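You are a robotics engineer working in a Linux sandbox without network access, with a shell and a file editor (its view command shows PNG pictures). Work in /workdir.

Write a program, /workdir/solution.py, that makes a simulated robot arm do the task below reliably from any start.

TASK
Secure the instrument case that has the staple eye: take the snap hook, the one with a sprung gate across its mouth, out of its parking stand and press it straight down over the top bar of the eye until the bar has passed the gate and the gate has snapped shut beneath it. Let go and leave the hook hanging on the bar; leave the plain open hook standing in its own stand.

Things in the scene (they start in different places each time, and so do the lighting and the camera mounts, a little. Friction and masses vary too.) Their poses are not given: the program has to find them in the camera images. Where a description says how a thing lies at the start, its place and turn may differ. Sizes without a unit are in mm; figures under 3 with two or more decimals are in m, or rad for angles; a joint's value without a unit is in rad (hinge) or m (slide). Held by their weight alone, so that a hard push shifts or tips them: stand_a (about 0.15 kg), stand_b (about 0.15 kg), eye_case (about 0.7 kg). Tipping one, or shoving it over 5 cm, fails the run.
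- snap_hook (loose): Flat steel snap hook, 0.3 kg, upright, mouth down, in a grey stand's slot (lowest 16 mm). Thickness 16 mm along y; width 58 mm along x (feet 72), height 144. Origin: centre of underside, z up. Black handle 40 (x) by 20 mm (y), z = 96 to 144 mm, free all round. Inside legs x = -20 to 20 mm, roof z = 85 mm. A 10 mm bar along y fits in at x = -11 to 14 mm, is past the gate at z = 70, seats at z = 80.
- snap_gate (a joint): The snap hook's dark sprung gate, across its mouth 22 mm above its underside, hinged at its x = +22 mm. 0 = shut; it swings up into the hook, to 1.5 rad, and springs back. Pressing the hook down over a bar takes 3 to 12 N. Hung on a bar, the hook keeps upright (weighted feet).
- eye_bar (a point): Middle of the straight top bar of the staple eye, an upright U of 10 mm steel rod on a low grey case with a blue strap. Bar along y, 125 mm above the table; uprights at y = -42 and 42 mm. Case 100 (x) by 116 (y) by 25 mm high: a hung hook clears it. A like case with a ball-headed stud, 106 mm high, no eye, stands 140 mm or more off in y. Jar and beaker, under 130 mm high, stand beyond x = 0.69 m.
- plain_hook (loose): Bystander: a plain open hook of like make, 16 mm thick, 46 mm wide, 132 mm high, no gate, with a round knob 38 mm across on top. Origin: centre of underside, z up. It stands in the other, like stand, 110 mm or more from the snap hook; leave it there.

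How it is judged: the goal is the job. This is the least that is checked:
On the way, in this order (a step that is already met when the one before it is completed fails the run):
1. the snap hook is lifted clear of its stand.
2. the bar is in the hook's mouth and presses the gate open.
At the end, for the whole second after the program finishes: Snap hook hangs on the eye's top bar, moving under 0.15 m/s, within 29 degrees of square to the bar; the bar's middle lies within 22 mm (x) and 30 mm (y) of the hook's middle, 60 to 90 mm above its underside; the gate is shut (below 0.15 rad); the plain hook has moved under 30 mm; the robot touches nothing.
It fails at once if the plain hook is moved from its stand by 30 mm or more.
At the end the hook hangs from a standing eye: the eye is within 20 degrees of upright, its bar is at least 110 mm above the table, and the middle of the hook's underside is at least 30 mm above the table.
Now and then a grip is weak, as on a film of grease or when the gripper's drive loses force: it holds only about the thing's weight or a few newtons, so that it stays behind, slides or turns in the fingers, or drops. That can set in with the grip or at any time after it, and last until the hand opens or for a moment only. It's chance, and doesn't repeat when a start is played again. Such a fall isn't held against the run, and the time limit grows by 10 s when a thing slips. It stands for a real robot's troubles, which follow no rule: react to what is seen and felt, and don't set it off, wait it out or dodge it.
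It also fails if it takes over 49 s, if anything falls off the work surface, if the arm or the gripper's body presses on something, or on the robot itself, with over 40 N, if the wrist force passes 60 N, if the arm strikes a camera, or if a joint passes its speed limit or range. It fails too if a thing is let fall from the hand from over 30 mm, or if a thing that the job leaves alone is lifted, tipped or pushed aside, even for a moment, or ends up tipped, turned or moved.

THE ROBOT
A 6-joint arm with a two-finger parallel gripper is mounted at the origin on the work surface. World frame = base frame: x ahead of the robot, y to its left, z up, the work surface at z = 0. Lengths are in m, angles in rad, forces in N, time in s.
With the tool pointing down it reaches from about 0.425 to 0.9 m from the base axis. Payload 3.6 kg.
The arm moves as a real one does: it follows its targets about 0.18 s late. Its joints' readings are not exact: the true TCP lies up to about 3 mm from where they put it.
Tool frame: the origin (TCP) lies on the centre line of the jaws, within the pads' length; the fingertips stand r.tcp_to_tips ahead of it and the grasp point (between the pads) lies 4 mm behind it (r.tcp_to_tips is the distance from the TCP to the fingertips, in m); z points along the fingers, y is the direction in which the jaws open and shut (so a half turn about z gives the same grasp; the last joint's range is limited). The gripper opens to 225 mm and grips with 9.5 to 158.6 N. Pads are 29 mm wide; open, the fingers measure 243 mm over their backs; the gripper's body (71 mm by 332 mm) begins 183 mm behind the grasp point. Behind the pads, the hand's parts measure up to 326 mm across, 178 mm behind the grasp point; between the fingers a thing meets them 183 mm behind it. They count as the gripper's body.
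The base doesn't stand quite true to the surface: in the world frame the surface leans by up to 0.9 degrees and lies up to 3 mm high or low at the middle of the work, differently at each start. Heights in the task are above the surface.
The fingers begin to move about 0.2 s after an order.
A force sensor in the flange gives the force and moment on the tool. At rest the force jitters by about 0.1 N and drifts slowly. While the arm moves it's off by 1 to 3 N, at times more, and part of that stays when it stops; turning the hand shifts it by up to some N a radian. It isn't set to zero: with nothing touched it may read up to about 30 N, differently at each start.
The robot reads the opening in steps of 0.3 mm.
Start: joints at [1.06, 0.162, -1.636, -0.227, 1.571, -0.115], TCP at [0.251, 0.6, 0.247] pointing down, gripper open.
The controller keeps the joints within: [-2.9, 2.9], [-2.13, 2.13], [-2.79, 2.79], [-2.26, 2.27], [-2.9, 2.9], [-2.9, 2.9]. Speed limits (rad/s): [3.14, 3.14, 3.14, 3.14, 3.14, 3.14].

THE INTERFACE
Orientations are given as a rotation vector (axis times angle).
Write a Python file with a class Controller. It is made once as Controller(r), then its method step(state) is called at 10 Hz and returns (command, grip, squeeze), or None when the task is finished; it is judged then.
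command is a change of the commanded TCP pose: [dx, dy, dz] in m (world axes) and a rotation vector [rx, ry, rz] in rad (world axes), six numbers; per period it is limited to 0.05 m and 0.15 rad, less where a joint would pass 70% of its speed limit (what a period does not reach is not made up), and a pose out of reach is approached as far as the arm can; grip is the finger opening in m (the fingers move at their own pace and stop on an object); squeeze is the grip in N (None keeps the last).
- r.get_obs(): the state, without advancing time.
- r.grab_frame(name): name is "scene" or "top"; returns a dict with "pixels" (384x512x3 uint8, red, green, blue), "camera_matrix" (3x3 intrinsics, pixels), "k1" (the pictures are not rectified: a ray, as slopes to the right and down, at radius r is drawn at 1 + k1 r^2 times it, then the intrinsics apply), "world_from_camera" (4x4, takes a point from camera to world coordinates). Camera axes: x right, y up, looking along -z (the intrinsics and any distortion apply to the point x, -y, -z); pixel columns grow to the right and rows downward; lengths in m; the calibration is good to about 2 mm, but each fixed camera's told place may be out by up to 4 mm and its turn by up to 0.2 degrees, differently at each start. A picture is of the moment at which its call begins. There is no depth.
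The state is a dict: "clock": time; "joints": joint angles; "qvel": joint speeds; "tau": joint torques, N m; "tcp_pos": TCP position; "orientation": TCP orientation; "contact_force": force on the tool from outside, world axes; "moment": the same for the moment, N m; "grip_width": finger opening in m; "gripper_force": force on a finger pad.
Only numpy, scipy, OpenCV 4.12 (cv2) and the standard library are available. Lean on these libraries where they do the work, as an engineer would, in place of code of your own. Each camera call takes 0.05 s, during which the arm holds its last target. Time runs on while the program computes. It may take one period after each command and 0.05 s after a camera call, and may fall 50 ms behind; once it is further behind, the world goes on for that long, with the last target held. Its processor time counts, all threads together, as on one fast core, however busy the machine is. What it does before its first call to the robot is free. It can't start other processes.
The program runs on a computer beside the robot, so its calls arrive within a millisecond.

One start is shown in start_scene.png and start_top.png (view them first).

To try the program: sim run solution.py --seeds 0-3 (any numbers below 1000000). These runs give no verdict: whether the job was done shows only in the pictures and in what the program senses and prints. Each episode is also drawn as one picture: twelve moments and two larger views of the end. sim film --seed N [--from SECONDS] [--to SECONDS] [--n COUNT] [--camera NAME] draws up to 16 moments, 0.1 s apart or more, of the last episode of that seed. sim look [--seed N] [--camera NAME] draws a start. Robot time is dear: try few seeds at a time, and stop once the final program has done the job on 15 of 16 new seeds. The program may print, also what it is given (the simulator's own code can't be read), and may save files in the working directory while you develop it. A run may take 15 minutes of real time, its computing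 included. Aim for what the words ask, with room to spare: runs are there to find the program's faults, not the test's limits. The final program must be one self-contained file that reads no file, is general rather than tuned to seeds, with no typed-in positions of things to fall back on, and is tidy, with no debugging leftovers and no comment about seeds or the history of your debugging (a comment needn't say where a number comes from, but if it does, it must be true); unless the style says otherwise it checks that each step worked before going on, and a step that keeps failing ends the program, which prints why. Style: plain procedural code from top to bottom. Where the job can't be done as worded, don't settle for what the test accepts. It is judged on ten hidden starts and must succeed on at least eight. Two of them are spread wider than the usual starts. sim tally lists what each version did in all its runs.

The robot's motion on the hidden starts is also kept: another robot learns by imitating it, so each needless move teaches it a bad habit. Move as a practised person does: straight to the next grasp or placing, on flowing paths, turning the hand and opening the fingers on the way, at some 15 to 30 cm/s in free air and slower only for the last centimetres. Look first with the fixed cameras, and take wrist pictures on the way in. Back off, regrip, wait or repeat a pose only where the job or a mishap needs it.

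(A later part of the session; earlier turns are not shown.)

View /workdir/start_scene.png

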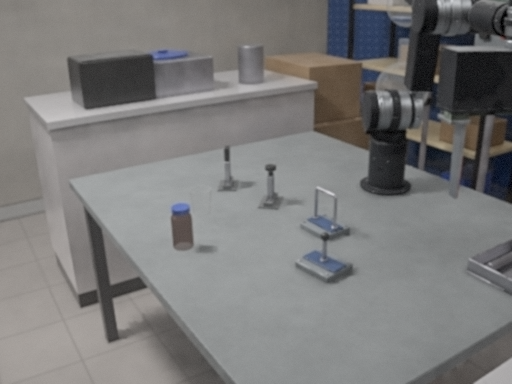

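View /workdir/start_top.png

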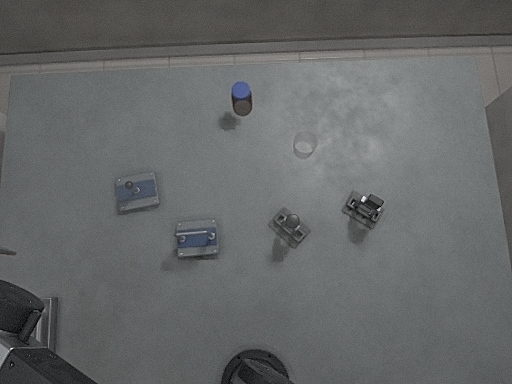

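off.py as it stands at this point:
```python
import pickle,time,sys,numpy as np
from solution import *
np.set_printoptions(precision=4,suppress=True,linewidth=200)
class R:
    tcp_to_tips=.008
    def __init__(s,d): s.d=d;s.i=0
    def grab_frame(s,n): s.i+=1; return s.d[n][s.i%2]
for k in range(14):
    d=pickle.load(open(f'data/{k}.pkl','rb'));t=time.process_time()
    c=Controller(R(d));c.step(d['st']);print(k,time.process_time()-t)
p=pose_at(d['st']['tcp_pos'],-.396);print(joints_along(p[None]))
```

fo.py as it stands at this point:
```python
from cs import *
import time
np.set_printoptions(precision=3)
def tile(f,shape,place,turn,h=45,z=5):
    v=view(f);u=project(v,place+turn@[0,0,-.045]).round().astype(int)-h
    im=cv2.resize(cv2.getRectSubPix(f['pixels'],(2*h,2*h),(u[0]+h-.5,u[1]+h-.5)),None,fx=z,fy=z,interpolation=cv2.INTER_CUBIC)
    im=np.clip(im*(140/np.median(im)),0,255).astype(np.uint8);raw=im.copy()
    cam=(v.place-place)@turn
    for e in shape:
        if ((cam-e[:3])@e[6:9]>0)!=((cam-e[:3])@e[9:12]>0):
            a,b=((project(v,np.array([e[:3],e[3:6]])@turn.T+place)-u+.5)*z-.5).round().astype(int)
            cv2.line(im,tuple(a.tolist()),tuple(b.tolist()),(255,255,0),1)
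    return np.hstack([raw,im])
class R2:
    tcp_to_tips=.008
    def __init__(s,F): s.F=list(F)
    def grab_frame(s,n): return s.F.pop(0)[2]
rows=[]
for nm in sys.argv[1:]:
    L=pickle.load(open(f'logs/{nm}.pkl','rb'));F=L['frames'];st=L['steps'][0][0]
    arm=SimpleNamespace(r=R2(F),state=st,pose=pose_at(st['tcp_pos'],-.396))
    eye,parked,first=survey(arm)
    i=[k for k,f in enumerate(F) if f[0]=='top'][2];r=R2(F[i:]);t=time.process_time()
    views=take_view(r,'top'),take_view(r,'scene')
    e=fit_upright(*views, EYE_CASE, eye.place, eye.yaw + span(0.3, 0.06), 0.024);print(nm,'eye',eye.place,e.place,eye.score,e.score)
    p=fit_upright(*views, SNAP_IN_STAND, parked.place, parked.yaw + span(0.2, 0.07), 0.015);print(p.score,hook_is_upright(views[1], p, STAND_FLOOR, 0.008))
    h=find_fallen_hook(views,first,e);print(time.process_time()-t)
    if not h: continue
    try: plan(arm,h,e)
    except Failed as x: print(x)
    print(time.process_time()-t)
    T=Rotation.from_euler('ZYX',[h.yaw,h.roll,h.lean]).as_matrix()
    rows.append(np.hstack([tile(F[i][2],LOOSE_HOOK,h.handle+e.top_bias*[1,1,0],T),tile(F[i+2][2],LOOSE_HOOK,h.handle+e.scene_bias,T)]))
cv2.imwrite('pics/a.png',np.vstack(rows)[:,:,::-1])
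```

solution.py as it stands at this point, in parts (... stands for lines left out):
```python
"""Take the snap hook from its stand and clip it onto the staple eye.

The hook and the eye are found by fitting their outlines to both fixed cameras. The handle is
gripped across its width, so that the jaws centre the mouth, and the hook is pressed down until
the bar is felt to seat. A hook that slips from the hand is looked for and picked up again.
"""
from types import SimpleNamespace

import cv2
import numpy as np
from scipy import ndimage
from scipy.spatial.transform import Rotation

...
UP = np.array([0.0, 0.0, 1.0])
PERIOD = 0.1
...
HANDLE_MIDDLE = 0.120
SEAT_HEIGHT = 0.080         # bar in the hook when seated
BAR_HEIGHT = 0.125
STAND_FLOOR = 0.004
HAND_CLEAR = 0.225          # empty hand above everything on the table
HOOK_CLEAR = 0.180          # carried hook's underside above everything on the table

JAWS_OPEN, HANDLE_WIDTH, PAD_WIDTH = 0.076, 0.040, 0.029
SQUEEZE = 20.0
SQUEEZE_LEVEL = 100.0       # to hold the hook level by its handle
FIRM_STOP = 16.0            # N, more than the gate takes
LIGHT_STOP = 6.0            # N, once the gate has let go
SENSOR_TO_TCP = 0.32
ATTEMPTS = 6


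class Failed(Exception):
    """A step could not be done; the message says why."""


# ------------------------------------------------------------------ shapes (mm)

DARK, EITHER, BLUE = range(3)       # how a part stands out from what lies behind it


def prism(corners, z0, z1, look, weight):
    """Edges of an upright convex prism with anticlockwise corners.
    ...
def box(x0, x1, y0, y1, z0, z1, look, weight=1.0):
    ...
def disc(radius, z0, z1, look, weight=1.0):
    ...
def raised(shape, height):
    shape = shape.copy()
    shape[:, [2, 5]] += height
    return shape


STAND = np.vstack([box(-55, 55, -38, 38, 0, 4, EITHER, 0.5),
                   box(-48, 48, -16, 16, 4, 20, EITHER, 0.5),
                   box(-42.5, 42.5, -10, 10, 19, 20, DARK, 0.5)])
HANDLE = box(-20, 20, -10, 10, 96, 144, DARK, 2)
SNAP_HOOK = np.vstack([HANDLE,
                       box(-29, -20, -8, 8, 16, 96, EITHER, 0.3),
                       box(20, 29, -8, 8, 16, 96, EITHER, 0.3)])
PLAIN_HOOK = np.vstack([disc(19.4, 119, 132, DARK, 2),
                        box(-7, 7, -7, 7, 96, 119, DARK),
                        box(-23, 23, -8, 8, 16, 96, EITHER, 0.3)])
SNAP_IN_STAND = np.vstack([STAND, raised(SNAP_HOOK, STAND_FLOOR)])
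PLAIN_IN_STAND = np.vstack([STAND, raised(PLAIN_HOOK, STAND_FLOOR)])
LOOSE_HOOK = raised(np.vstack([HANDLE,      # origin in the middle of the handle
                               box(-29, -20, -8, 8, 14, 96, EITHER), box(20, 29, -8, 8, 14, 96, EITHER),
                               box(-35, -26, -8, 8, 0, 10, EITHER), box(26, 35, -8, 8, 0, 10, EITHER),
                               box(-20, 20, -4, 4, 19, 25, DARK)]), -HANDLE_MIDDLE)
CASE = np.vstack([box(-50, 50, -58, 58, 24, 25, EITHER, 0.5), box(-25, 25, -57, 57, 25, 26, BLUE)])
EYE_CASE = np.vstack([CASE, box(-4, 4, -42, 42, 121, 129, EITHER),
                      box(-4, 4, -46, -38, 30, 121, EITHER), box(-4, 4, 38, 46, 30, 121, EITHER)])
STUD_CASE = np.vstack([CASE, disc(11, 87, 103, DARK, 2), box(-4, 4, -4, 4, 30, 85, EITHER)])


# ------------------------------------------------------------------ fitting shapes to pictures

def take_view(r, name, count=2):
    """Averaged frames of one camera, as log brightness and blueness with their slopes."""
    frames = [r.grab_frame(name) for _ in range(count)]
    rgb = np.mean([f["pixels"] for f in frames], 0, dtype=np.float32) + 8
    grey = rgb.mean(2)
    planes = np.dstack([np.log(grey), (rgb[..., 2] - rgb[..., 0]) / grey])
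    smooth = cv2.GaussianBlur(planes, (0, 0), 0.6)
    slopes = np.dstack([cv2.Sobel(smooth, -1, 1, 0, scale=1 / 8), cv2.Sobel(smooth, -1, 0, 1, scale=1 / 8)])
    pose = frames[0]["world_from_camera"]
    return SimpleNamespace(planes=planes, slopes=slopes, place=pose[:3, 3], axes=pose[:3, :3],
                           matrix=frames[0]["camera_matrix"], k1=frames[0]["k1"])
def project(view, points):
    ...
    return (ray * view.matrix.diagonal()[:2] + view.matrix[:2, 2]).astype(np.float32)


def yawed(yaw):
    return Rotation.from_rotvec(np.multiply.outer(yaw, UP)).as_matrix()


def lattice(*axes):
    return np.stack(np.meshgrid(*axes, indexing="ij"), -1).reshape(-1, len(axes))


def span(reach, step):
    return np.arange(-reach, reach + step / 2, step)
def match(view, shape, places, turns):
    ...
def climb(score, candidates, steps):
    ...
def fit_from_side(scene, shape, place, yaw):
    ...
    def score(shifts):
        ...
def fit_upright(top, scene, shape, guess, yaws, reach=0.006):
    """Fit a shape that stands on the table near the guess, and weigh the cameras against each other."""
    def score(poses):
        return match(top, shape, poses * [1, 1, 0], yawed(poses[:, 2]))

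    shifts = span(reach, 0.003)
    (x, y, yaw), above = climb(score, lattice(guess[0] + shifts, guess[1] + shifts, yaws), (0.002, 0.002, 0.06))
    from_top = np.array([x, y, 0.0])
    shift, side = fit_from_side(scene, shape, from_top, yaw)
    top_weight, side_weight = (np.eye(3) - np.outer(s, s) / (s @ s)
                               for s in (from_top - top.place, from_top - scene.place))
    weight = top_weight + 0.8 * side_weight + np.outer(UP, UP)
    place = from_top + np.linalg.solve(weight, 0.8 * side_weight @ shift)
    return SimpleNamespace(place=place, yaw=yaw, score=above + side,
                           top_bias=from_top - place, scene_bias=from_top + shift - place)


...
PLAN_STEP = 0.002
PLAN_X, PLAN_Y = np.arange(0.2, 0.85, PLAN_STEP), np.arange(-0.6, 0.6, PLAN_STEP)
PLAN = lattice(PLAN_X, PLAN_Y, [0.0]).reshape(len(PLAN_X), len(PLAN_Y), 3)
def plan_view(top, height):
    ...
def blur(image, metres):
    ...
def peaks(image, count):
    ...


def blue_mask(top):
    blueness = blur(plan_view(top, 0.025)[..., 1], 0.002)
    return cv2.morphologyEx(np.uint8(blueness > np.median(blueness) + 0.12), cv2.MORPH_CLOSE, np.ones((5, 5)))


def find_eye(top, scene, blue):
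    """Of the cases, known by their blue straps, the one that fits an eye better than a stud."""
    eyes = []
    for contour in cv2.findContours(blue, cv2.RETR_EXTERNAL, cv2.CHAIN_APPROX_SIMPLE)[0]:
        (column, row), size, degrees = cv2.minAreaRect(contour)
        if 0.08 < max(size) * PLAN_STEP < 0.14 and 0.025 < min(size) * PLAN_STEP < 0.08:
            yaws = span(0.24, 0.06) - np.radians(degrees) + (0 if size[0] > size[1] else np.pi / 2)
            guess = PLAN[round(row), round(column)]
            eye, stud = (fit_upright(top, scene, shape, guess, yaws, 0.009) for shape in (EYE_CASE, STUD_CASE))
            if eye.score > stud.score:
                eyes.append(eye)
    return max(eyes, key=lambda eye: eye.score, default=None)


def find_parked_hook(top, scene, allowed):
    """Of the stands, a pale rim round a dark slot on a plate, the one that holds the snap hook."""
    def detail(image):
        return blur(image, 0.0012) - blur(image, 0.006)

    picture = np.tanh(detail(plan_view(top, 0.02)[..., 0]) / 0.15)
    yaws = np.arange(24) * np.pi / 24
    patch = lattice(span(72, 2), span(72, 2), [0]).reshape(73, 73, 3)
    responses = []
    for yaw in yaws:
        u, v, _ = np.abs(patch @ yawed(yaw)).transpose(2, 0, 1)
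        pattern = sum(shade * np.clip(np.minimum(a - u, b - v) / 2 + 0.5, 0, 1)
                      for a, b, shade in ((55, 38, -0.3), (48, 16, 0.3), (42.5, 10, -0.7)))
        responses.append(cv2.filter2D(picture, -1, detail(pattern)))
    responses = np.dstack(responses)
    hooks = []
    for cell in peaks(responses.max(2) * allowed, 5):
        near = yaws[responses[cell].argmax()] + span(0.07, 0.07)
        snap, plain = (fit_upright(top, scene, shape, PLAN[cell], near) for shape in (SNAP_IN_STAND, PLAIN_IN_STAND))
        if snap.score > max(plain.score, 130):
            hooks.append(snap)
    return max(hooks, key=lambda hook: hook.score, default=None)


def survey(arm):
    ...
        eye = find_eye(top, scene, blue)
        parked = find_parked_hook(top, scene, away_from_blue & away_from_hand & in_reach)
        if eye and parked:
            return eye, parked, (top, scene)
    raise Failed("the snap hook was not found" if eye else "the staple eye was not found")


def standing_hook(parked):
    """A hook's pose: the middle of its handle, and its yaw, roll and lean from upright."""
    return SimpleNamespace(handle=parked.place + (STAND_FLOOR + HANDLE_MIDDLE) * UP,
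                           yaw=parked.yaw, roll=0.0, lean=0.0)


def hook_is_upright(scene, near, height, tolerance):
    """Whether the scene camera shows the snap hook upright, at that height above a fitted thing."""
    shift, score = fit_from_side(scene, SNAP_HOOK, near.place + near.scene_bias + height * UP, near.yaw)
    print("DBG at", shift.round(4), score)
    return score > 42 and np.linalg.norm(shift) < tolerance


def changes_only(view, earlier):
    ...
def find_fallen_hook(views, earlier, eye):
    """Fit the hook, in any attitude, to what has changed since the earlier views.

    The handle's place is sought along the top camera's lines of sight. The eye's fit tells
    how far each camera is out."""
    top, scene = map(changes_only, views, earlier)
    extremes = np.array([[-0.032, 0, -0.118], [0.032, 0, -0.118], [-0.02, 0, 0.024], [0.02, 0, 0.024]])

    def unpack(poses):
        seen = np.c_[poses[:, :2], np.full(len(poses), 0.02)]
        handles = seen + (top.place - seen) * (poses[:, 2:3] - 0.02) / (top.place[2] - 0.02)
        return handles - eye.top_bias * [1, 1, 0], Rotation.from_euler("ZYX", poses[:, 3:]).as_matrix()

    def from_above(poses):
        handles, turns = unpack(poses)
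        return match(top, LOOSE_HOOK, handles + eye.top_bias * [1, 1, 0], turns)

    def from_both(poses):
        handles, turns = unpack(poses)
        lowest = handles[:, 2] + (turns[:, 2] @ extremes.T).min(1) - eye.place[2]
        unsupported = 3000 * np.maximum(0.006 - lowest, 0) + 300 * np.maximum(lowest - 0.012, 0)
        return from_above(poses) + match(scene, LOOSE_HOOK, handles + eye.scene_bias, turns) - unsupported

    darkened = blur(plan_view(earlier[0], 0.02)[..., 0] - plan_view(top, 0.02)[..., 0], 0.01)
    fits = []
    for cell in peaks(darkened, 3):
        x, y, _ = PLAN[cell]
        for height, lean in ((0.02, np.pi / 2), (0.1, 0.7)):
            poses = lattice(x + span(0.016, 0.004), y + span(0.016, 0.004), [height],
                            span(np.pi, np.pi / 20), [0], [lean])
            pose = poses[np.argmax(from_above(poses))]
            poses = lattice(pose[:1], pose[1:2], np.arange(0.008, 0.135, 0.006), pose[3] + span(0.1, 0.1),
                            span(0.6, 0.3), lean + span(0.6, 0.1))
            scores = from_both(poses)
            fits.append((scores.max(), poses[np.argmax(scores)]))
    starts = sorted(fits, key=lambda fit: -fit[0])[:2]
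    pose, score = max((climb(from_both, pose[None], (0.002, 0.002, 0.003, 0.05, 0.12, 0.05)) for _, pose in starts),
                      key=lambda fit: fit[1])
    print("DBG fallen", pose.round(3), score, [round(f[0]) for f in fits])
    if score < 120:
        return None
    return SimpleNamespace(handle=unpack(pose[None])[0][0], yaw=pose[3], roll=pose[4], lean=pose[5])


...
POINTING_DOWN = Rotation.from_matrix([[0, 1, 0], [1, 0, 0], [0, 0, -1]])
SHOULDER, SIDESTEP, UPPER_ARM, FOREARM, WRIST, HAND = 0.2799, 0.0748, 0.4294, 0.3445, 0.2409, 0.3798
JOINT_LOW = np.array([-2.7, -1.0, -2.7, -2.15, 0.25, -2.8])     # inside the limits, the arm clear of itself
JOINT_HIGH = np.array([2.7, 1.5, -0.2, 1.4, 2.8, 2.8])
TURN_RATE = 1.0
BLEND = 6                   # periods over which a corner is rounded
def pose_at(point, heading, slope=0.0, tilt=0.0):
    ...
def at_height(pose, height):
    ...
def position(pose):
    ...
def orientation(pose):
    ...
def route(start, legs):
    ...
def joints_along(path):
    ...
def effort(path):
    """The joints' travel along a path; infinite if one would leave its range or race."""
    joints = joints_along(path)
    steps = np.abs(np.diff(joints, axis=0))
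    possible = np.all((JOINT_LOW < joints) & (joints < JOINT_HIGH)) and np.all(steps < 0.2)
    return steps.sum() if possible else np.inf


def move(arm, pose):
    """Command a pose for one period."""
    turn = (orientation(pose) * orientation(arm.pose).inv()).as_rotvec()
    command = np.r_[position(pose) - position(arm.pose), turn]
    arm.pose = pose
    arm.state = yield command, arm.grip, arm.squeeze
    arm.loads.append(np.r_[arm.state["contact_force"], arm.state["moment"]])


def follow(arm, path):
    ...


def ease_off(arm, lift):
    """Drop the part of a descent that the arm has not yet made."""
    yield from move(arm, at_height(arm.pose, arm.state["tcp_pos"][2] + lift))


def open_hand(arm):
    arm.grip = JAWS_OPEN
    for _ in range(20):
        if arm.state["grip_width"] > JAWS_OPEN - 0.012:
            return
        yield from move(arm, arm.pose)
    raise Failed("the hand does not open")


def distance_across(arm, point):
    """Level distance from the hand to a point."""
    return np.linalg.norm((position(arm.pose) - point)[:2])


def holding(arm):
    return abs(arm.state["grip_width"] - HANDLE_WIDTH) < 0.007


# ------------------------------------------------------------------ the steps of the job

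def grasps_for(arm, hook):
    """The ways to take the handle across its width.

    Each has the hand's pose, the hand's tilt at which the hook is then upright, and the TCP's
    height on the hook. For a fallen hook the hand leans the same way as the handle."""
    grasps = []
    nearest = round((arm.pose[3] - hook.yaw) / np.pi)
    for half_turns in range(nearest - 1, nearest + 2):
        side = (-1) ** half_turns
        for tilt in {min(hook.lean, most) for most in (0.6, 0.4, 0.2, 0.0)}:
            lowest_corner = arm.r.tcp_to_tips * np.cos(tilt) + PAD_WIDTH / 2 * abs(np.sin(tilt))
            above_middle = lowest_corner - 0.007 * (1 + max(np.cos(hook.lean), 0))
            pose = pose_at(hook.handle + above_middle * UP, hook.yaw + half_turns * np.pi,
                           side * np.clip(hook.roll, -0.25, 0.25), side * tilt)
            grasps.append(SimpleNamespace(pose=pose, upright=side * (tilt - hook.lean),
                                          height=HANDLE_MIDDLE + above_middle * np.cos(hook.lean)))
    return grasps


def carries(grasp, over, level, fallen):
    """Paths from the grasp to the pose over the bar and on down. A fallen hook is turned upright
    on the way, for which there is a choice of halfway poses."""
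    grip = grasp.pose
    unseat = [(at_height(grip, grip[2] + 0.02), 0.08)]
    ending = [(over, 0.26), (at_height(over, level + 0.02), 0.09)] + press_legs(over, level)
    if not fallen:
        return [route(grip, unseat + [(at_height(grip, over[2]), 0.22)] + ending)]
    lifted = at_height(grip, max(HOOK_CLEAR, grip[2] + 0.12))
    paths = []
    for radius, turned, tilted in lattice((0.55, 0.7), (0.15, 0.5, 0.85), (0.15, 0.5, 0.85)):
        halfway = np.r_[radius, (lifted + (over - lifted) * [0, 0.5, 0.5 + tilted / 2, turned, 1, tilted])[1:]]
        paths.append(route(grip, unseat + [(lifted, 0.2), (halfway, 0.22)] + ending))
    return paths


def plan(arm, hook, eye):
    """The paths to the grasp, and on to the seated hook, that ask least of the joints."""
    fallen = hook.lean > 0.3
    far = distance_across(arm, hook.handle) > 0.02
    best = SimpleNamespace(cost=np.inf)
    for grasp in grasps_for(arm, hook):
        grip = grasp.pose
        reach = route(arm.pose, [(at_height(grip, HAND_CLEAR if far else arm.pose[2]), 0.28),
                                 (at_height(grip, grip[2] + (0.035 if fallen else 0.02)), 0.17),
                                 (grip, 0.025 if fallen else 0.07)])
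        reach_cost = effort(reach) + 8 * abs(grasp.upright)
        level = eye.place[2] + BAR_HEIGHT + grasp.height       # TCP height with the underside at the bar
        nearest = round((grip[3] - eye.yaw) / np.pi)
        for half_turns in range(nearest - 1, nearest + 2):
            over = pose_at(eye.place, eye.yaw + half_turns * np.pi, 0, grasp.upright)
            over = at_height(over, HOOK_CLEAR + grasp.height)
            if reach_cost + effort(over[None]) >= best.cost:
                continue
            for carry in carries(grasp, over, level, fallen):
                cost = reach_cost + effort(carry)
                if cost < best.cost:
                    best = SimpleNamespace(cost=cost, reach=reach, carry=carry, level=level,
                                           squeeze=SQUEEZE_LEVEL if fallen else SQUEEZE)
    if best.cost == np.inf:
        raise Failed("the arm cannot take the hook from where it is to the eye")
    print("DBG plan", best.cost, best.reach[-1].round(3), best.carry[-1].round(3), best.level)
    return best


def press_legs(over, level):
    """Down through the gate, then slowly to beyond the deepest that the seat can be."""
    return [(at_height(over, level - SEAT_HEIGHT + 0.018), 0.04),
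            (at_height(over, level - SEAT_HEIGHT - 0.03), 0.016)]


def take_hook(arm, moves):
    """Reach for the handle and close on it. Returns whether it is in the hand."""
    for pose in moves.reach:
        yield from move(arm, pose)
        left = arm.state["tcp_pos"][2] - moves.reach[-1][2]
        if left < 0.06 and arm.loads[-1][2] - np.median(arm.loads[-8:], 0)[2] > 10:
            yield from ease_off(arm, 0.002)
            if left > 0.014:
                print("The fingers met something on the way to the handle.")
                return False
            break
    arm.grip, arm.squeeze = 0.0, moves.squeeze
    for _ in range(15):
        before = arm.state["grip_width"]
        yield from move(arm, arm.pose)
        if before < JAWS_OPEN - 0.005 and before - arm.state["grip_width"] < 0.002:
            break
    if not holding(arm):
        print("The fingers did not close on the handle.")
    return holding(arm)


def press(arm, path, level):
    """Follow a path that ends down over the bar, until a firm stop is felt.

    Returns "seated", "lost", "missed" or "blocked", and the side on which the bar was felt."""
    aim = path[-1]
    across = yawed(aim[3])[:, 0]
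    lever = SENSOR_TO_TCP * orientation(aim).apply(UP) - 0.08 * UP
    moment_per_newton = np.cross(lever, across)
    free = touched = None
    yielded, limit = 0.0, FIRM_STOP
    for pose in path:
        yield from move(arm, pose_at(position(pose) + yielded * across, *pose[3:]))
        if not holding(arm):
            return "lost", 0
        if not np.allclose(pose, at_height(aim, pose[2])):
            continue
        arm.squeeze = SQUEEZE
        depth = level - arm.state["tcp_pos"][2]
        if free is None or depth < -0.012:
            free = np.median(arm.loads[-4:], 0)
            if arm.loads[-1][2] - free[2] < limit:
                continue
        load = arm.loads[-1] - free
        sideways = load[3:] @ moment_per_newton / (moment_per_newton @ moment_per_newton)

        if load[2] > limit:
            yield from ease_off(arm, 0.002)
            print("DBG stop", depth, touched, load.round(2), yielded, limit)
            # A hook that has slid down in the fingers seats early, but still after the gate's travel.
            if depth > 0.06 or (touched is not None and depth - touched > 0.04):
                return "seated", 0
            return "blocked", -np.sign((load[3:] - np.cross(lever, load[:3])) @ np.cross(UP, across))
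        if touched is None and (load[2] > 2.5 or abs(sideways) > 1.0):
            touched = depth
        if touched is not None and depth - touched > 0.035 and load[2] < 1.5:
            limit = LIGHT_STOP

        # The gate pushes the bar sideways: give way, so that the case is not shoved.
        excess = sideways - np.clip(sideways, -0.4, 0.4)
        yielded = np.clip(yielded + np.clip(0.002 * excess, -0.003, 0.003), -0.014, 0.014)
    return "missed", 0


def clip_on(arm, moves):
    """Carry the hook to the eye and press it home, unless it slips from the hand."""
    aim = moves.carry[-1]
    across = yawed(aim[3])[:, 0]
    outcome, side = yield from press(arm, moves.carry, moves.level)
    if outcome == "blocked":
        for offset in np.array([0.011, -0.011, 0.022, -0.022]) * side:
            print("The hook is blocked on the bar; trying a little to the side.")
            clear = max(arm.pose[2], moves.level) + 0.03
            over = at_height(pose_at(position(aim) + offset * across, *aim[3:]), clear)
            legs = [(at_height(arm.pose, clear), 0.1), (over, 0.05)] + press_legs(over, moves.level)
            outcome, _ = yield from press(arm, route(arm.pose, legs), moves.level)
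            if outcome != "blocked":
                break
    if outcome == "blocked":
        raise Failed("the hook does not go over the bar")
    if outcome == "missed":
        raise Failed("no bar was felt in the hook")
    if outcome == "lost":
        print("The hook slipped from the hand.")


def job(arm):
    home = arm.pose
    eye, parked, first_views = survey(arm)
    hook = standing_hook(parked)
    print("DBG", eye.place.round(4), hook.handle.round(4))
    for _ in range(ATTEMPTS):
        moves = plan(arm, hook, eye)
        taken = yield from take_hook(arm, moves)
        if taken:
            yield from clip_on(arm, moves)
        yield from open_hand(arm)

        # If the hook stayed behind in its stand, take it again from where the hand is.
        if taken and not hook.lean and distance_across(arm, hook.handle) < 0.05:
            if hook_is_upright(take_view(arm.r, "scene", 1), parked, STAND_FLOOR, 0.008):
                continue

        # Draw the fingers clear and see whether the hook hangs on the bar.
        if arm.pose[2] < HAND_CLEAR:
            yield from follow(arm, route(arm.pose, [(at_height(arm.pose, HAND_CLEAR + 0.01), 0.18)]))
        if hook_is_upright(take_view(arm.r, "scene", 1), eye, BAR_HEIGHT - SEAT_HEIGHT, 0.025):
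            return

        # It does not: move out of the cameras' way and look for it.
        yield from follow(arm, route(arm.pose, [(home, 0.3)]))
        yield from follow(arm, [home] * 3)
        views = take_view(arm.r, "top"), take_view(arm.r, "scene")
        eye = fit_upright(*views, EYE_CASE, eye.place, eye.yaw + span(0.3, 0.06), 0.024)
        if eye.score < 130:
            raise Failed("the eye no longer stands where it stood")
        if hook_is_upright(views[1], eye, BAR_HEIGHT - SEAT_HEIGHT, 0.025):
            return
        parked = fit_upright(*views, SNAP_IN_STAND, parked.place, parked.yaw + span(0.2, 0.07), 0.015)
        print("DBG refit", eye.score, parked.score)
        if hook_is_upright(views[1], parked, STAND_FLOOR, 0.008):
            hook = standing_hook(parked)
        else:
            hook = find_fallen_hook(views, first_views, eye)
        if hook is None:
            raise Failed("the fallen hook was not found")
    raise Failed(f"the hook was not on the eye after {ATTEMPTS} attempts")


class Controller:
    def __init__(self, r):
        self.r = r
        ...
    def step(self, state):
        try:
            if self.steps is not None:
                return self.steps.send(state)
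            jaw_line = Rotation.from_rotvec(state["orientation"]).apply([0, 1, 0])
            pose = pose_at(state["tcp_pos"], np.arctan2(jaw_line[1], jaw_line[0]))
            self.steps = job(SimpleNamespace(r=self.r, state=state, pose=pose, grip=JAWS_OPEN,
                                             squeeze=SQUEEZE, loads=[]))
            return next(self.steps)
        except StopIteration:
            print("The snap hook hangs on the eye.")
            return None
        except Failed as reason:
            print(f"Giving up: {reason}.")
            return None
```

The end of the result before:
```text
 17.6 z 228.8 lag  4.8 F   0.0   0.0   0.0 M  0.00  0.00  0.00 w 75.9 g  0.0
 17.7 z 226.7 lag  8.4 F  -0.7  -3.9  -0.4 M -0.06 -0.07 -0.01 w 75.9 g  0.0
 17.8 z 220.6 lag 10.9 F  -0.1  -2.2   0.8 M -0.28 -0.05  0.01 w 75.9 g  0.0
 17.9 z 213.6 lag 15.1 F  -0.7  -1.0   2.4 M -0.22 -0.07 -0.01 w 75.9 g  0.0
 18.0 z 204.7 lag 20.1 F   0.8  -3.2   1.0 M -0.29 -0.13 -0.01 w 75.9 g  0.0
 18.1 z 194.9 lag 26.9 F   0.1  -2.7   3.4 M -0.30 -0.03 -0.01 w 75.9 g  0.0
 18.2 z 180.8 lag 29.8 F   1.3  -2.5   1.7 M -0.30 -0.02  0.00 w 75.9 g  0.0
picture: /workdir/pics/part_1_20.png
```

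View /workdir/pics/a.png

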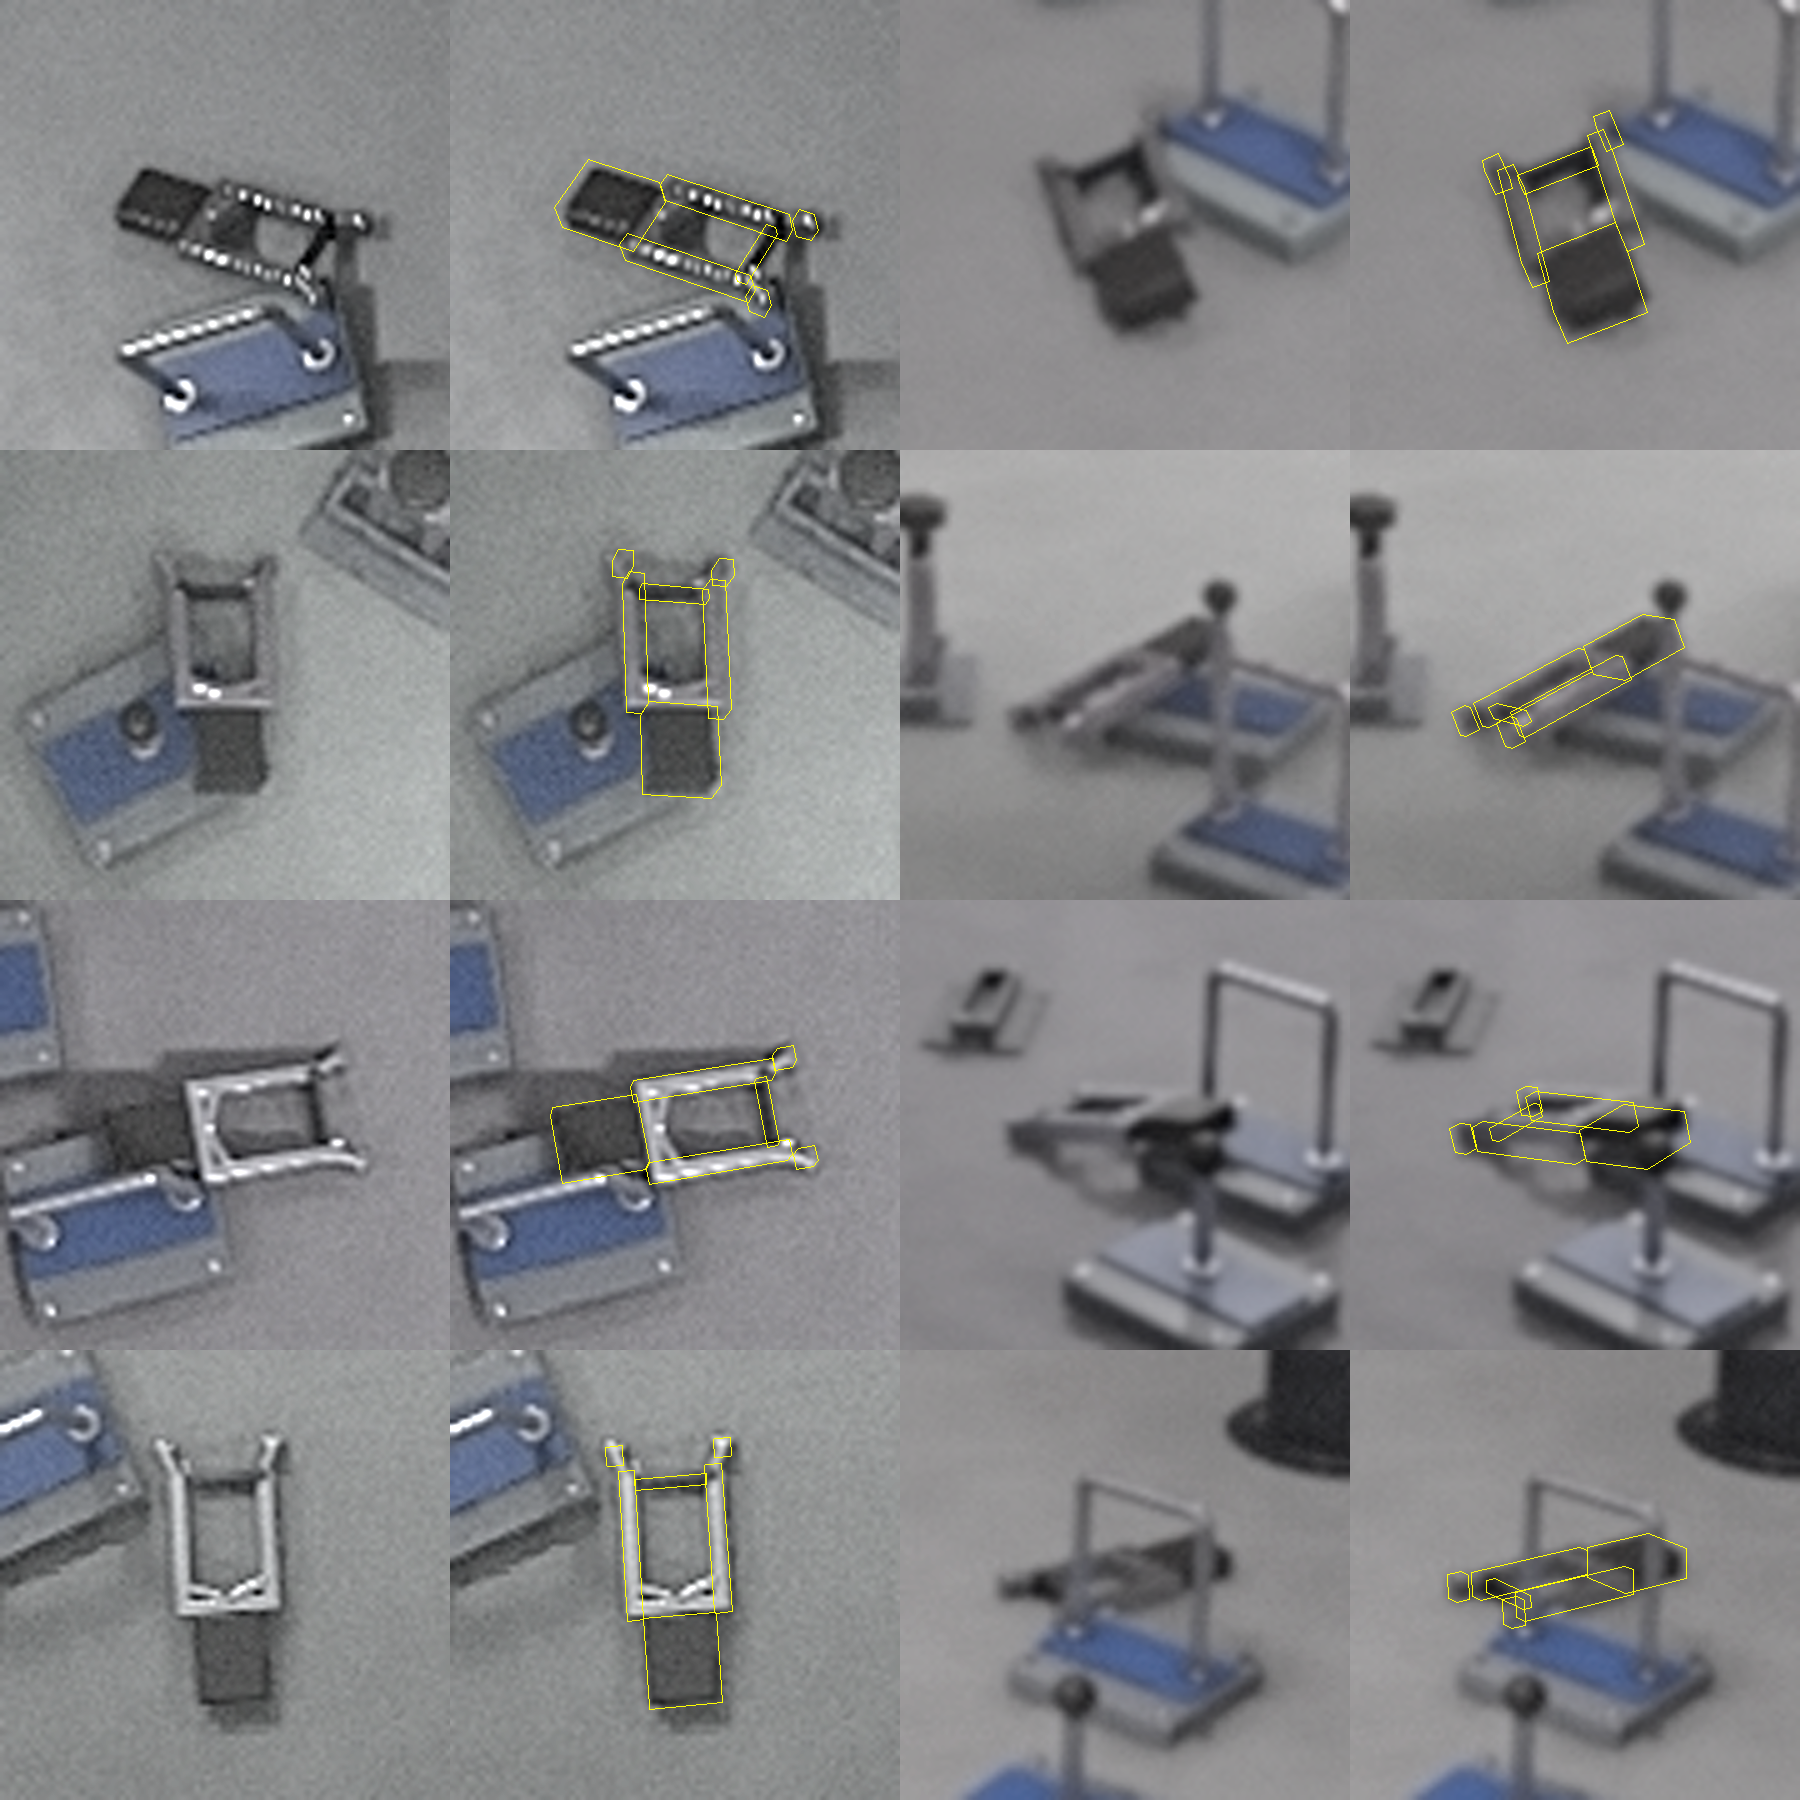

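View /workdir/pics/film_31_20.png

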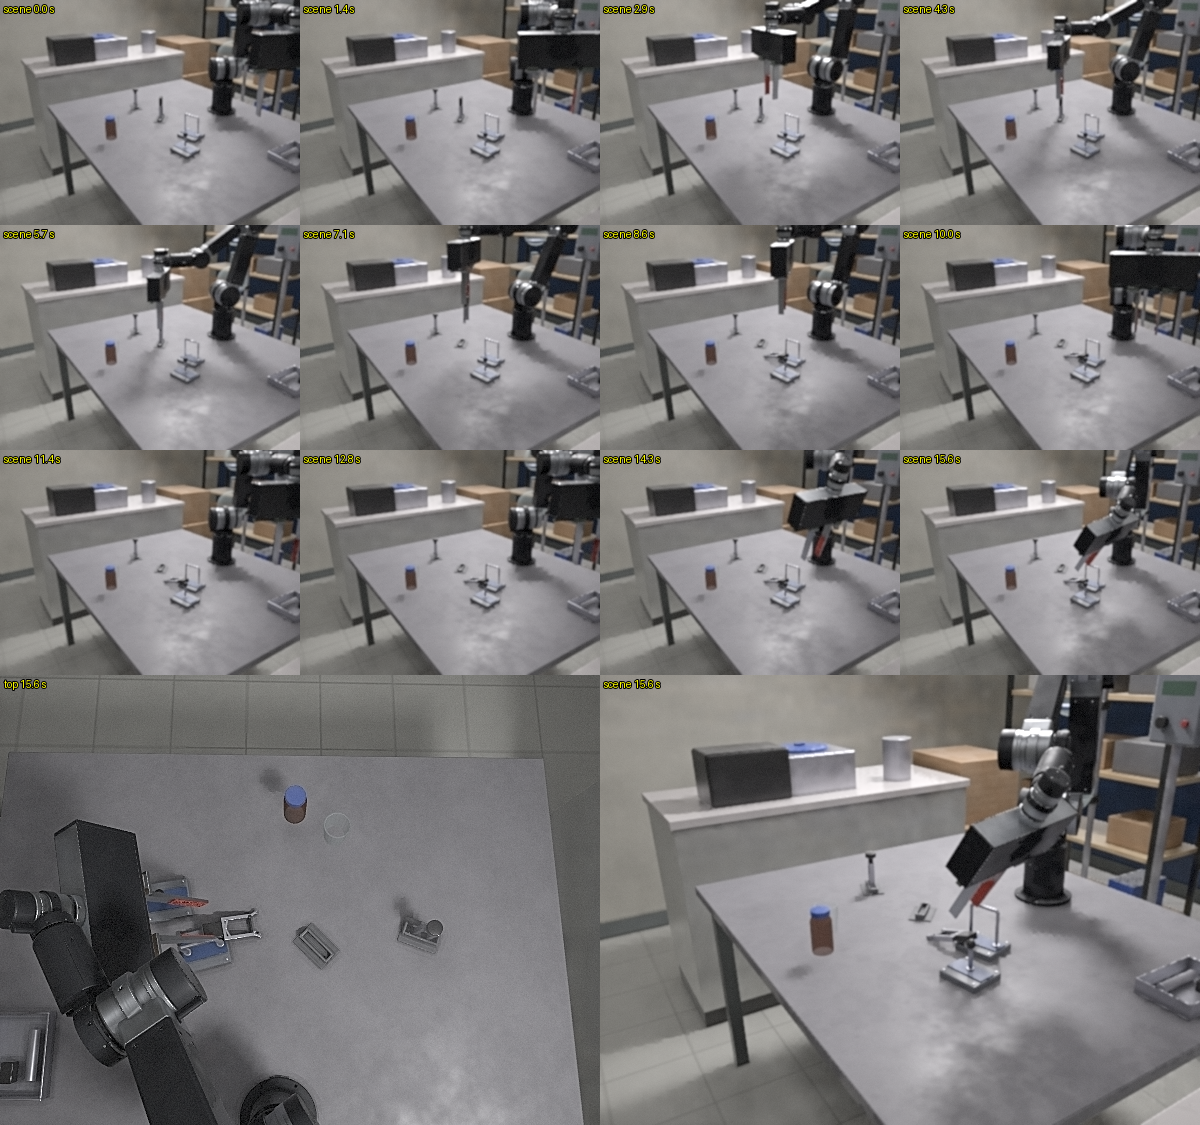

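```bash
cd /workdir; python3 - <<'E'
s=open('solution.py').read()
def rep(a,b):
    global s
    assert a in s,a
    s=s.replace(a,b)
def between(a,b,new):
    global s
    i=s.index(a);j=s.index(b,i);s=s[:i]+new+s[j:]
rep('''JAWS_OPEN, HANDLE_WIDTH, PAD_WIDTH = 0.076, 0.040, 0.029
''','''HANDLE_WIDTH, FRAME_WIDTH, PAD_WIDTH = 0.040, 0.058, 0.029
JAW_ROOM = 0.036            # how much wider than the hook the jaws open
''')
rep('''STUD_CASE = np.vstack([CASE, disc(11, 87, 103, DARK, 2), box(-4, 4, -4, 4, 30, 85, EITHER)])
''','''STUD_CASE = np.vstack([CASE, disc(11, 87, 103, DARK, 2), box(-4, 4, -4, 4, 30, 85, EITHER)])

# The same things as balls (x, y, z, radius) for the hand to keep clear of.
STAND_BALLS = lattice(span(42, 12), (-9, 9), [9], [7]) / 1000
PLAIN_BALLS = np.vstack([lattice((-13, 0, 13), [0], range(20, 100, 10), [10]), [0, 0, 120, 20]]) / 1000
CASE_BALLS = lattice(span(42, 12), span(50, 12.5), [12], [8]) / 1000
EYE_BALLS = np.vstack([lattice([0], (-42, 42), range(25, 125, 6), [5]), lattice([0], span(42, 6), [125], [5])]) / 1000
STUD_BALLS = np.vstack([lattice([0], [0], range(25, 90, 6), [5]), [0, 0, 95, 11]]) / 1000
GLASSWARE_ZONE = lattice(range(720, 950, 30), span(360, 30), [100], [30]) / 1000
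''')
i=s.index('def lattice');j=s.index('def match');blk=s[i:j];s=s[:i]+s[j:]
i=s.index('def yawed');j=s.index('def match');blk=s[i:j]+blk;s=s[:i]+s[j:]
rep('# ------------------------------------------------------------------ shapes (mm)',blk+'# ------------------------------------------------------------------ shapes (mm)')
rep('''    return SimpleNamespace(place=place, yaw=yaw, score=above + side,''','''    return SimpleNamespace(shape=shape, place=place, yaw=yaw, score=above + side,''')
rep('''def find_eye(top, scene, blue):
    """Of the cases, known by their blue straps, the one that fits an eye better than a stud."""
    eyes = []''','''def best_of(fits, shape=None):
    """The best fit, or the best of those with the given shape; None if there is none."""
    return max((fit for fit in fits if shape is None or fit.shape is shape), key=lambda fit: fit.score, default=None)


def find_cases(top, scene, blue):
    """The cases, known by their blue straps, each fitted with an eye or a stud, whichever suits it."""
    cases = []''')
between('            eye, stud = (','def find_parked_hook','''            cases.append(best_of(fit_upright(top, scene, shape, guess, yaws, 0.009)
                                 for shape in (EYE_CASE, STUD_CASE)))
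    return cases


''')
rep('''def find_parked_hook(top, scene, allowed):
    """Of the stands, a pale rim round a dark slot on a plate, the one that holds the snap hook."""''','''def find_stands(top, scene, allowed):
    """The stands, a pale rim round a dark slot on a plate, each fitted with the hook that suits it."""''')
between('    hooks = []','def standing_hook','''    stands = []
    for cell in peaks(responses.max(2) * allowed, 5):
        near = yaws[responses[cell].argmax()] + span(0.07, 0.07)
        stands.append(best_of(fit_upright(top, scene, shape, PLAN[cell], near)
                              for shape in (SNAP_IN_STAND, PLAIN_IN_STAND)))
    return [stand for stand in stands if stand.score > 130]


def survey(arm):
    """Find the things on the table. The two views are kept, to see later what has changed."""
    for _ in range(3):
        top, scene = take_view(arm.r, "top"), take_view(arm.r, "scene")
        blue = blue_mask(top)
        away_from_blue = cv2.distanceTransform(1 - blue, cv2.DIST_L2, 3) * PLAN_STEP > 0.05
        away_from_hand = np.linalg.norm((PLAN - arm.state["tcp_pos"])[..., :2], axis=2) > 0.2
        in_reach = np.linalg.norm(PLAN, axis=2) > 0.35
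        fits = find_cases(top, scene, blue) + find_stands(top, scene, away_from_blue & away_from_hand & in_reach)
        table = SimpleNamespace(eye=best_of(fits, EYE_CASE), stud=best_of(fits, STUD_CASE), views=(top, scene),
                                parked=best_of(fits, SNAP_IN_STAND), plain=best_of(fits, PLAIN_IN_STAND))
        if table.eye and table.parked:
            return table
    raise Failed("the snap hook was not found" if table.eye else "the staple eye was not found")


def obstacles(table):
    """Balls that fill everything found on the table but the snap hook."""
    parts = [(table.eye, CASE_BALLS), (table.eye, EYE_BALLS), (table.stud, CASE_BALLS), (table.stud, STUD_BALLS),
             (table.parked, STAND_BALLS), (table.plain, STAND_BALLS), (table.plain, PLAIN_BALLS)]
    return np.vstack([np.c_[fit.place + balls[:, :3] @ yawed(fit.yaw).T, balls[:, 3]] for fit, balls in parts if fit])


''')
rep('''def move(arm, pose)''','''def clearance(path, opening, balls):
    """The least gap along a path between the balls and the fingers or the gripper's body."""
    places, turns = position(path), orientation(path).as_matrix()

    def gap(things, middle, half_size):
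        local = (things[:, :3] - places[:, None]) @ turns
        local[..., 1] = np.abs(local[..., 1])
        outside = np.maximum(np.abs(local - middle) - half_size, 0)
        return (np.linalg.norm(outside, axis=2) - things[:, 3]).min()

    return min(gap(balls, [0, opening / 2 + 0.005, -0.09], [PAD_WIDTH / 2, 0.005, 0.098]),
               gap(np.vstack([balls, GLASSWARE_ZONE]), [0, 0, -0.28], [0.036, 0.166, 0.1]))


def move(arm, pose)''')
rep('''    arm.grip = JAWS_OPEN
    for _ in range(20):
        if arm.state["grip_width"] > JAWS_OPEN - 0.012:''','''    arm.grip = opening
    for _ in range(20):
        if arm.state["grip_width"] > opening - 0.01:''')
rep('def open_hand(arm)','def open_hand(arm, opening)')
between('def holding(arm)','# -----','''def holding(arm, grasp):
    return abs(arm.state["grip_width"] - grasp.width) < 0.007


''')
between('def grasps_for','def carries','''def grasps_for(arm, hook, balls):
    """The ways to take the hook across its width that the hand can reach without touching anything.

    A standing hook is taken by its handle. A fallen one may also be taken by its frame, with the
    hand leaning the same way as the hook; `upright` is the hand's tilt that then stands it up."""
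    holds = [(HANDLE_MIDDLE, HANDLE_WIDTH)] + ([(0.075, FRAME_WIDTH), (0.045, FRAME_WIDTH)] if is_down(hook) else [])
    tilts = sorted({min(hook.lean, most) for most in (0.6, 0.4, 0.2, 0.0)})
    nearest = round((arm.pose[3] - hook.yaw) / np.pi)
    along = Rotation.from_euler("ZYX", [hook.yaw, hook.roll, hook.lean]).apply(UP)
    start_height = HAND_CLEAR if distance_across(arm, hook.handle) > 0.02 else arm.pose[2]
    slow_zone, slow_speed = (0.035, 0.025) if is_down(hook) else (0.02, 0.07)
    grasps = []
    for (height, width), tilt, half_turns in product(holds, tilts, range(nearest - 1, nearest + 2)):
        side = (-1) ** half_turns
        lowest_corner = arm.r.tcp_to_tips * np.cos(tilt) + PAD_WIDTH / 2 * abs(np.sin(tilt))
        offset = (height - HANDLE_MIDDLE) * along + (lowest_corner - 0.007 * (1 + max(along[2], 0))) * UP
        pose = pose_at(hook.handle + offset, hook.yaw + half_turns * np.pi,
                       side * np.clip(hook.roll, -0.25, 0.25), side * tilt)
        reach = route(arm.pose, [(at_height(pose, start_height), 0.28),
                                 (at_height(pose, pose[2] + slow_zone), 0.17), (pose, slow_speed)])
        cost = effort(reach) + 8 * (hook.lean - tilt)
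        if cost == np.inf:
            continue
        descent = np.linspace(at_height(pose, HAND_CLEAR), pose, 24)
        gap, opening = max((min(clearance(descent, width + room, balls), 0.012), width + room)
                           for room in (JAW_ROOM, JAW_ROOM / 2))
        if gap > 0.002:
            grasps.append(SimpleNamespace(pose=pose, reach=reach, cost=cost - 800 * gap, width=width, opening=opening,
                                          upright=side * (tilt - hook.lean), height=HANDLE_MIDDLE + offset @ along,
                                          squeeze=SQUEEZE_LEVEL if is_down(hook) else SQUEEZE))
    return grasps


def press_legs(over, level):
    """Down through the gate, then slowly to beyond the deepest that the seat can be."""
    return [(at_height(over, level - SEAT_HEIGHT + 0.018), 0.04),
            (at_height(over, level - SEAT_HEIGHT - 0.03), 0.016)]


''')
rep('def hook_is_upright','''def is_down(hook):
    return hook.lean > 0.3


def hook_is_upright''')
rep('from types import','from itertools import product\nfrom types import')
between('def plan(arm','def press(arm','''def plan(arm, hook, table):
    """The grasp that asks least of the joints, with its path on to the seated hook."""
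    eye, balls = table.eye, obstacles(table)
    options = []
    for grasp in grasps_for(arm, hook, balls):
        level = eye.place[2] + BAR_HEIGHT + grasp.height       # TCP height with the underside at the bar
        nearest = round((grasp.pose[3] - eye.yaw) / np.pi)
        for half_turns in range(nearest - 1, nearest + 2):
            over = pose_at(eye.place, eye.yaw + half_turns * np.pi, 0, grasp.upright)
            over, seated = at_height(over, HOOK_CLEAR + grasp.height), at_height(over, level - SEAT_HEIGHT)
            if effort(over[None]) + effort(seated[None]) < np.inf and clearance(seated[None], grasp.width, balls) > 0.008:
                travel = np.abs(np.diff(joints_along(np.array([grasp.pose, over])), axis=0)).sum()
                options.append((grasp.cost + travel, grasp, over, level))
    for cost, grasp, over, level in sorted(options, key=lambda option: option[0]):
        carry = min(carries(grasp, over, level, is_down(hook)), key=effort)
        if effort(carry) < np.inf:
            grasp.carry, grasp.level = carry, level
            print("DBG plan", cost, grasp.pose.round(3), carry[-1].round(3), grasp.height, grasp.opening)
            return grasp
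    raise Failed("the arm cannot take the hook from where it is to the eye")


def take_hook(arm, grasp):
    """Reach for the hook and close on it. Returns whether it is in the hand."""
    arm.grip = grasp.opening
    for pose in grasp.reach:
        yield from move(arm, pose)
        descending = np.allclose(pose, at_height(grasp.pose, pose[2]))
        if descending and arm.loads[-1][2] - np.median(arm.loads[-8:], 0)[2] > 10:
            yield from ease_off(arm, 0.002)
            if arm.pose[2] - grasp.pose[2] > 0.014:
                print("The fingers met something on the way to the hook.")
                return False
            break
    arm.grip, arm.squeeze = 0.0, grasp.squeeze
    for _ in range(15):
        before = arm.state["grip_width"]
        yield from move(arm, arm.pose)
        if before < grasp.opening - 0.005 and before - arm.state["grip_width"] < 0.002:
            break
    if not holding(arm, grasp):
        print("The fingers did not close on the hook.")
    return holding(arm, grasp)


''')
rep('def press(arm, path, level)','def press(arm, path, grasp)')
rep('- 0.08 * UP','- (grasp.height - 0.035) * UP')
rep('if not holding(arm):','if not holding(arm, grasp):')
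rep('depth = level -','depth = grasp.level -')
rep('moves.carry, moves.level','moves.carry, grasp');rep('legs), moves.level)','legs), grasp)')
rep('moves.','grasp.');rep('arm, moves)','arm, grasp)')
between('def job(arm)','class Controller','''def job(arm):
    home = arm.pose
    table = survey(arm)
    hook = standing_hook(table.parked)
    print("DBG", table.eye.place.round(4), hook.handle.round(4))
    for _ in range(ATTEMPTS):
        grasp = plan(arm, hook, table)
        taken = yield from take_hook(arm, grasp)
        if taken:
            yield from clip_on(arm, grasp)
        yield from open_hand(arm, grasp.width + JAW_ROOM if taken else grasp.opening)

        # If the hook stayed behind in its stand, take it again from where the hand is.
        if taken and not is_down(hook) and distance_across(arm, hook.handle) < 0.05:
            if hook_is_upright(take_view(arm.r, "scene", 1), table.parked, STAND_FLOOR, 0.008):
                continue

        # Draw the fingers clear and see whether the hook hangs on the bar.
        if arm.pose[2] < HAND_CLEAR:
            yield from follow(arm, route(arm.pose, [(at_height(arm.pose, HAND_CLEAR + 0.01), 0.18)]))
        if hook_is_upright(take_view(arm.r, "scene", 1), table.eye, BAR_HEIGHT - SEAT_HEIGHT, 0.025):
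            return

        # It does not: move out of the cameras' way and look for it.
        yield from follow(arm, route(arm.pose, [(home, 0.3)]))
        yield from follow(arm, [home] * 3)
        top, scene = take_view(arm.r, "top"), take_view(arm.r, "scene")
        table.eye, table.parked = (fit_upright(top, scene, fit.shape, fit.place, fit.yaw + span(0.24, 0.06), 0.021)
                                   for fit in (table.eye, table.parked))
        if table.eye.score < 130:
            raise Failed("the eye no longer stands where it stood")
        if hook_is_upright(scene, table.eye, BAR_HEIGHT - SEAT_HEIGHT, 0.025):
            return
        if hook_is_upright(scene, table.parked, STAND_FLOOR, 0.008):
            hook = standing_hook(table.parked)
        else:
            hook = find_fallen_hook((top, scene), table.views, table.eye)
    raise Failed(f"the hook was not on the eye after {ATTEMPTS} attempts")


''')
rep('''    if score < 120:
        return None''','''    if score < 150:
        raise Failed("the fallen hook was not found")''')
rep('grip=JAWS_OPEN,\n                                             squeeze','grip=state["grip_width"],\n                                             squeeze')
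open('solution.py','w').write(s)
s=open('fo.py').read()
rep('eye,parked,first=survey(arm)','T0=survey(arm);eye,parked,first=T0.eye,T0.parked,T0.views');rep('plan(arm,h,e)','T0.eye=e;plan(arm,h,T0)')
open('fo.py','w').write(s)
E
python3 off.py | grep -v '^DBG \['; python3 fo.py 511145 938855 707684 445491 059649 | grep -v "DBG at"
```

```text
DBG plan -4.33582531167829 [ 0.66  -0.366  0.121 -2.578 -0.    -0.   ] [ 0.53   0.081  0.131 -3.142  0.     0.   ] 0.11399999999999999 0.076
0 0.7210079650000001
DBG plan -2.624928104491179 [ 0.528 -0.461  0.117 -1.963 -0.    -0.   ] [0.654 0.535 0.126 0.467 0.    0.   ] 0.11399999999999999 0.076
1 0.68711141
DBG plan -2.2415352411078278 [ 0.559 -0.464  0.115 -2.454 -0.    -0.   ] [ 0.702  0.532  0.128 -2.93   0.     0.   ] 0.11399999999999999 0.076
2 0.6494232470000001
DBG plan -2.646209435235174 [ 0.461 -0.504  0.118 -2.457 -0.    -0.   ] [ 0.523  0.337  0.128 -2.821  0.     0.   ] 0.11399999999999999 0.076
3 0.6478645689999998
DBG plan -3.5912451334874285 [ 0.545 -0.387  0.117 -2.001 -0.    -0.   ] [ 0.582  0.257  0.127 -0.007  0.     0.   ] 0.114 0.076
4 0.6346756779999998
DBG plan -3.587542345323982 [ 0.682 -0.617  0.12  -2.502 -0.    -0.   ] [ 0.67   0.364  0.128 -2.735  0.     0.   ] 0.11399999999999999 0.076
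5 0.6263374000000006
DBG plan -3.7938074595719353 [ 0.713 -0.55   0.118 -2.447 -0.    -0.   ] [ 0.578  0.324  0.127 -2.769  0.     0.   ] 0.11399999999999999 0.076
6 0.5770517670000004
DBG plan -1.7143664025812244 [ 0.479 -0.356  0.117 -2.301 -0.    -0.   ] [0.703 0.606 0.126 0.16  0.    0.   ] 0.11399999999999999 0.076
7 0.6548582400000003
DBG plan -2.156409177232847 [ 0.427 -0.4    0.119 -2.326 -0.    -0.   ] [ 0.574  0.327  0.129 -3.017  0.     0.   ] 0.11399999999999999 0.076
8 0.6373872350000003
DBG plan -3.917524830315325 [ 0.575 -0.364  0.118 -2.185 -0.    -0.   ] [ 0.645  0.238  0.127 -2.598  0.     0.   ] 0.11399999999999999 0.076
9 0.6361491389999996
DBG plan -3.775659454764428 [ 0.657 -0.417  0.117 -2.177 -0.    -0.   ] [0.551 0.39  0.127 0.145 0.    0.   ] 0.11399999999999999 0.076
10 0.6521538440000008
DBG plan -2.649729878164079 [ 0.496 -0.469  0.119 -2.457 -0.    -0.   ] [ 0.676  0.206  0.127 -2.732  0.     0.   ] 0.11399999999999999 0.076
11 0.6628167330000014
DBG plan -2.1570800283291067 [ 0.446 -0.541  0.118 -2.757 -0.    -0.   ] [ 0.421  0.582  0.125 -2.588  0.     0.   ] 0.11399999999999999 0.076
12 0.6271806790000003
DBG plan -2.833143587333579 [ 0.456 -0.463  0.119 -2.324 -0.    -0.   ] [ 0.502  0.193  0.128 -2.992  0.     0.   ] 0.11399999999999999 0.076
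13 0.626144085
[[ 1.0597  0.1613 -1.6376 -0.2281  1.5708 -0.1151]]
511145 eye [ 0.605  0.357 -0.002] [ 0.605  0.357 -0.001] 283.8765638223849 281.1248536781641
100.56578260045498 False
DBG fallen [ 0.723  0.409  0.02   2.702 -0.344  1.59 ] 325.21761076152325 [309, 185, 168, 120, 157, 129]
5.3802851359999995
the arm cannot take the hook from where it is to the eye
5.456054239
938855 eye [ 0.548  0.184 -0.002] [ 0.548  0.185 -0.002] 226.42185872490518 227.6572331006173
116.27921065990813 False
DBG fallen [ 0.473 -0.042  0.045 -1.576  0.27   1.319] 255.12075291294605 [233, 228, 145, 96, 158, 135]
5.275428708
DBG plan 9.467732356070622 [ 0.546 -0.069  0.029 -1.576  0.25   0.2  ] [ 0.578  0.325  0.059  0.367  0.    -1.119] 0.04548993954910073 0.094
5.361285562000001
707684 eye [ 0.406  0.182 -0.003] [ 0.404  0.19  -0.002] 264.69108880404383 263.7795483562222
114.57142989188432 False
DBG fallen [ 0.448  0.168  0.035 -2.922 -0.06   1.34 ] 292.3317631781101 [260, 281, 202, 147, 153, 120]
5.268412110999998
DBG plan 9.323855190034962 [ 0.471  0.204  0.02   0.22   0.06  -0.2  ] [0.447 0.44  0.058 0.273 0.    1.14 ] 0.045484837516810275 0.094
5.384071855
445491 eye [0.397 0.227 0.   ] [0.396 0.227 0.001] 275.3802729845047 230.0416635866277
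134.26034989096223 False
DBG fallen [ 0.264  0.121  0.015 -1.653  0.12   1.577] 306.73789725638926 [262, 194, 185, 141, 131, 137]
5.271006743000001
the arm cannot take the hook from where it is to the eye
5.297471768000001
059649 eye [ 0.493  0.173 -0.001] [ 0.494  0.172 -0.   ] 278.7973081851378 237.77718017157167
123.89712149407715 False
DBG fallen [ 0.402  0.145  0.016 -2.431  0.36   1.608] 313.22548220306635 [273, 165, 186, 158, 63, 45]
5.480090635
the arm cannot take the hook from where it is to the eye
5.507477376000001
```

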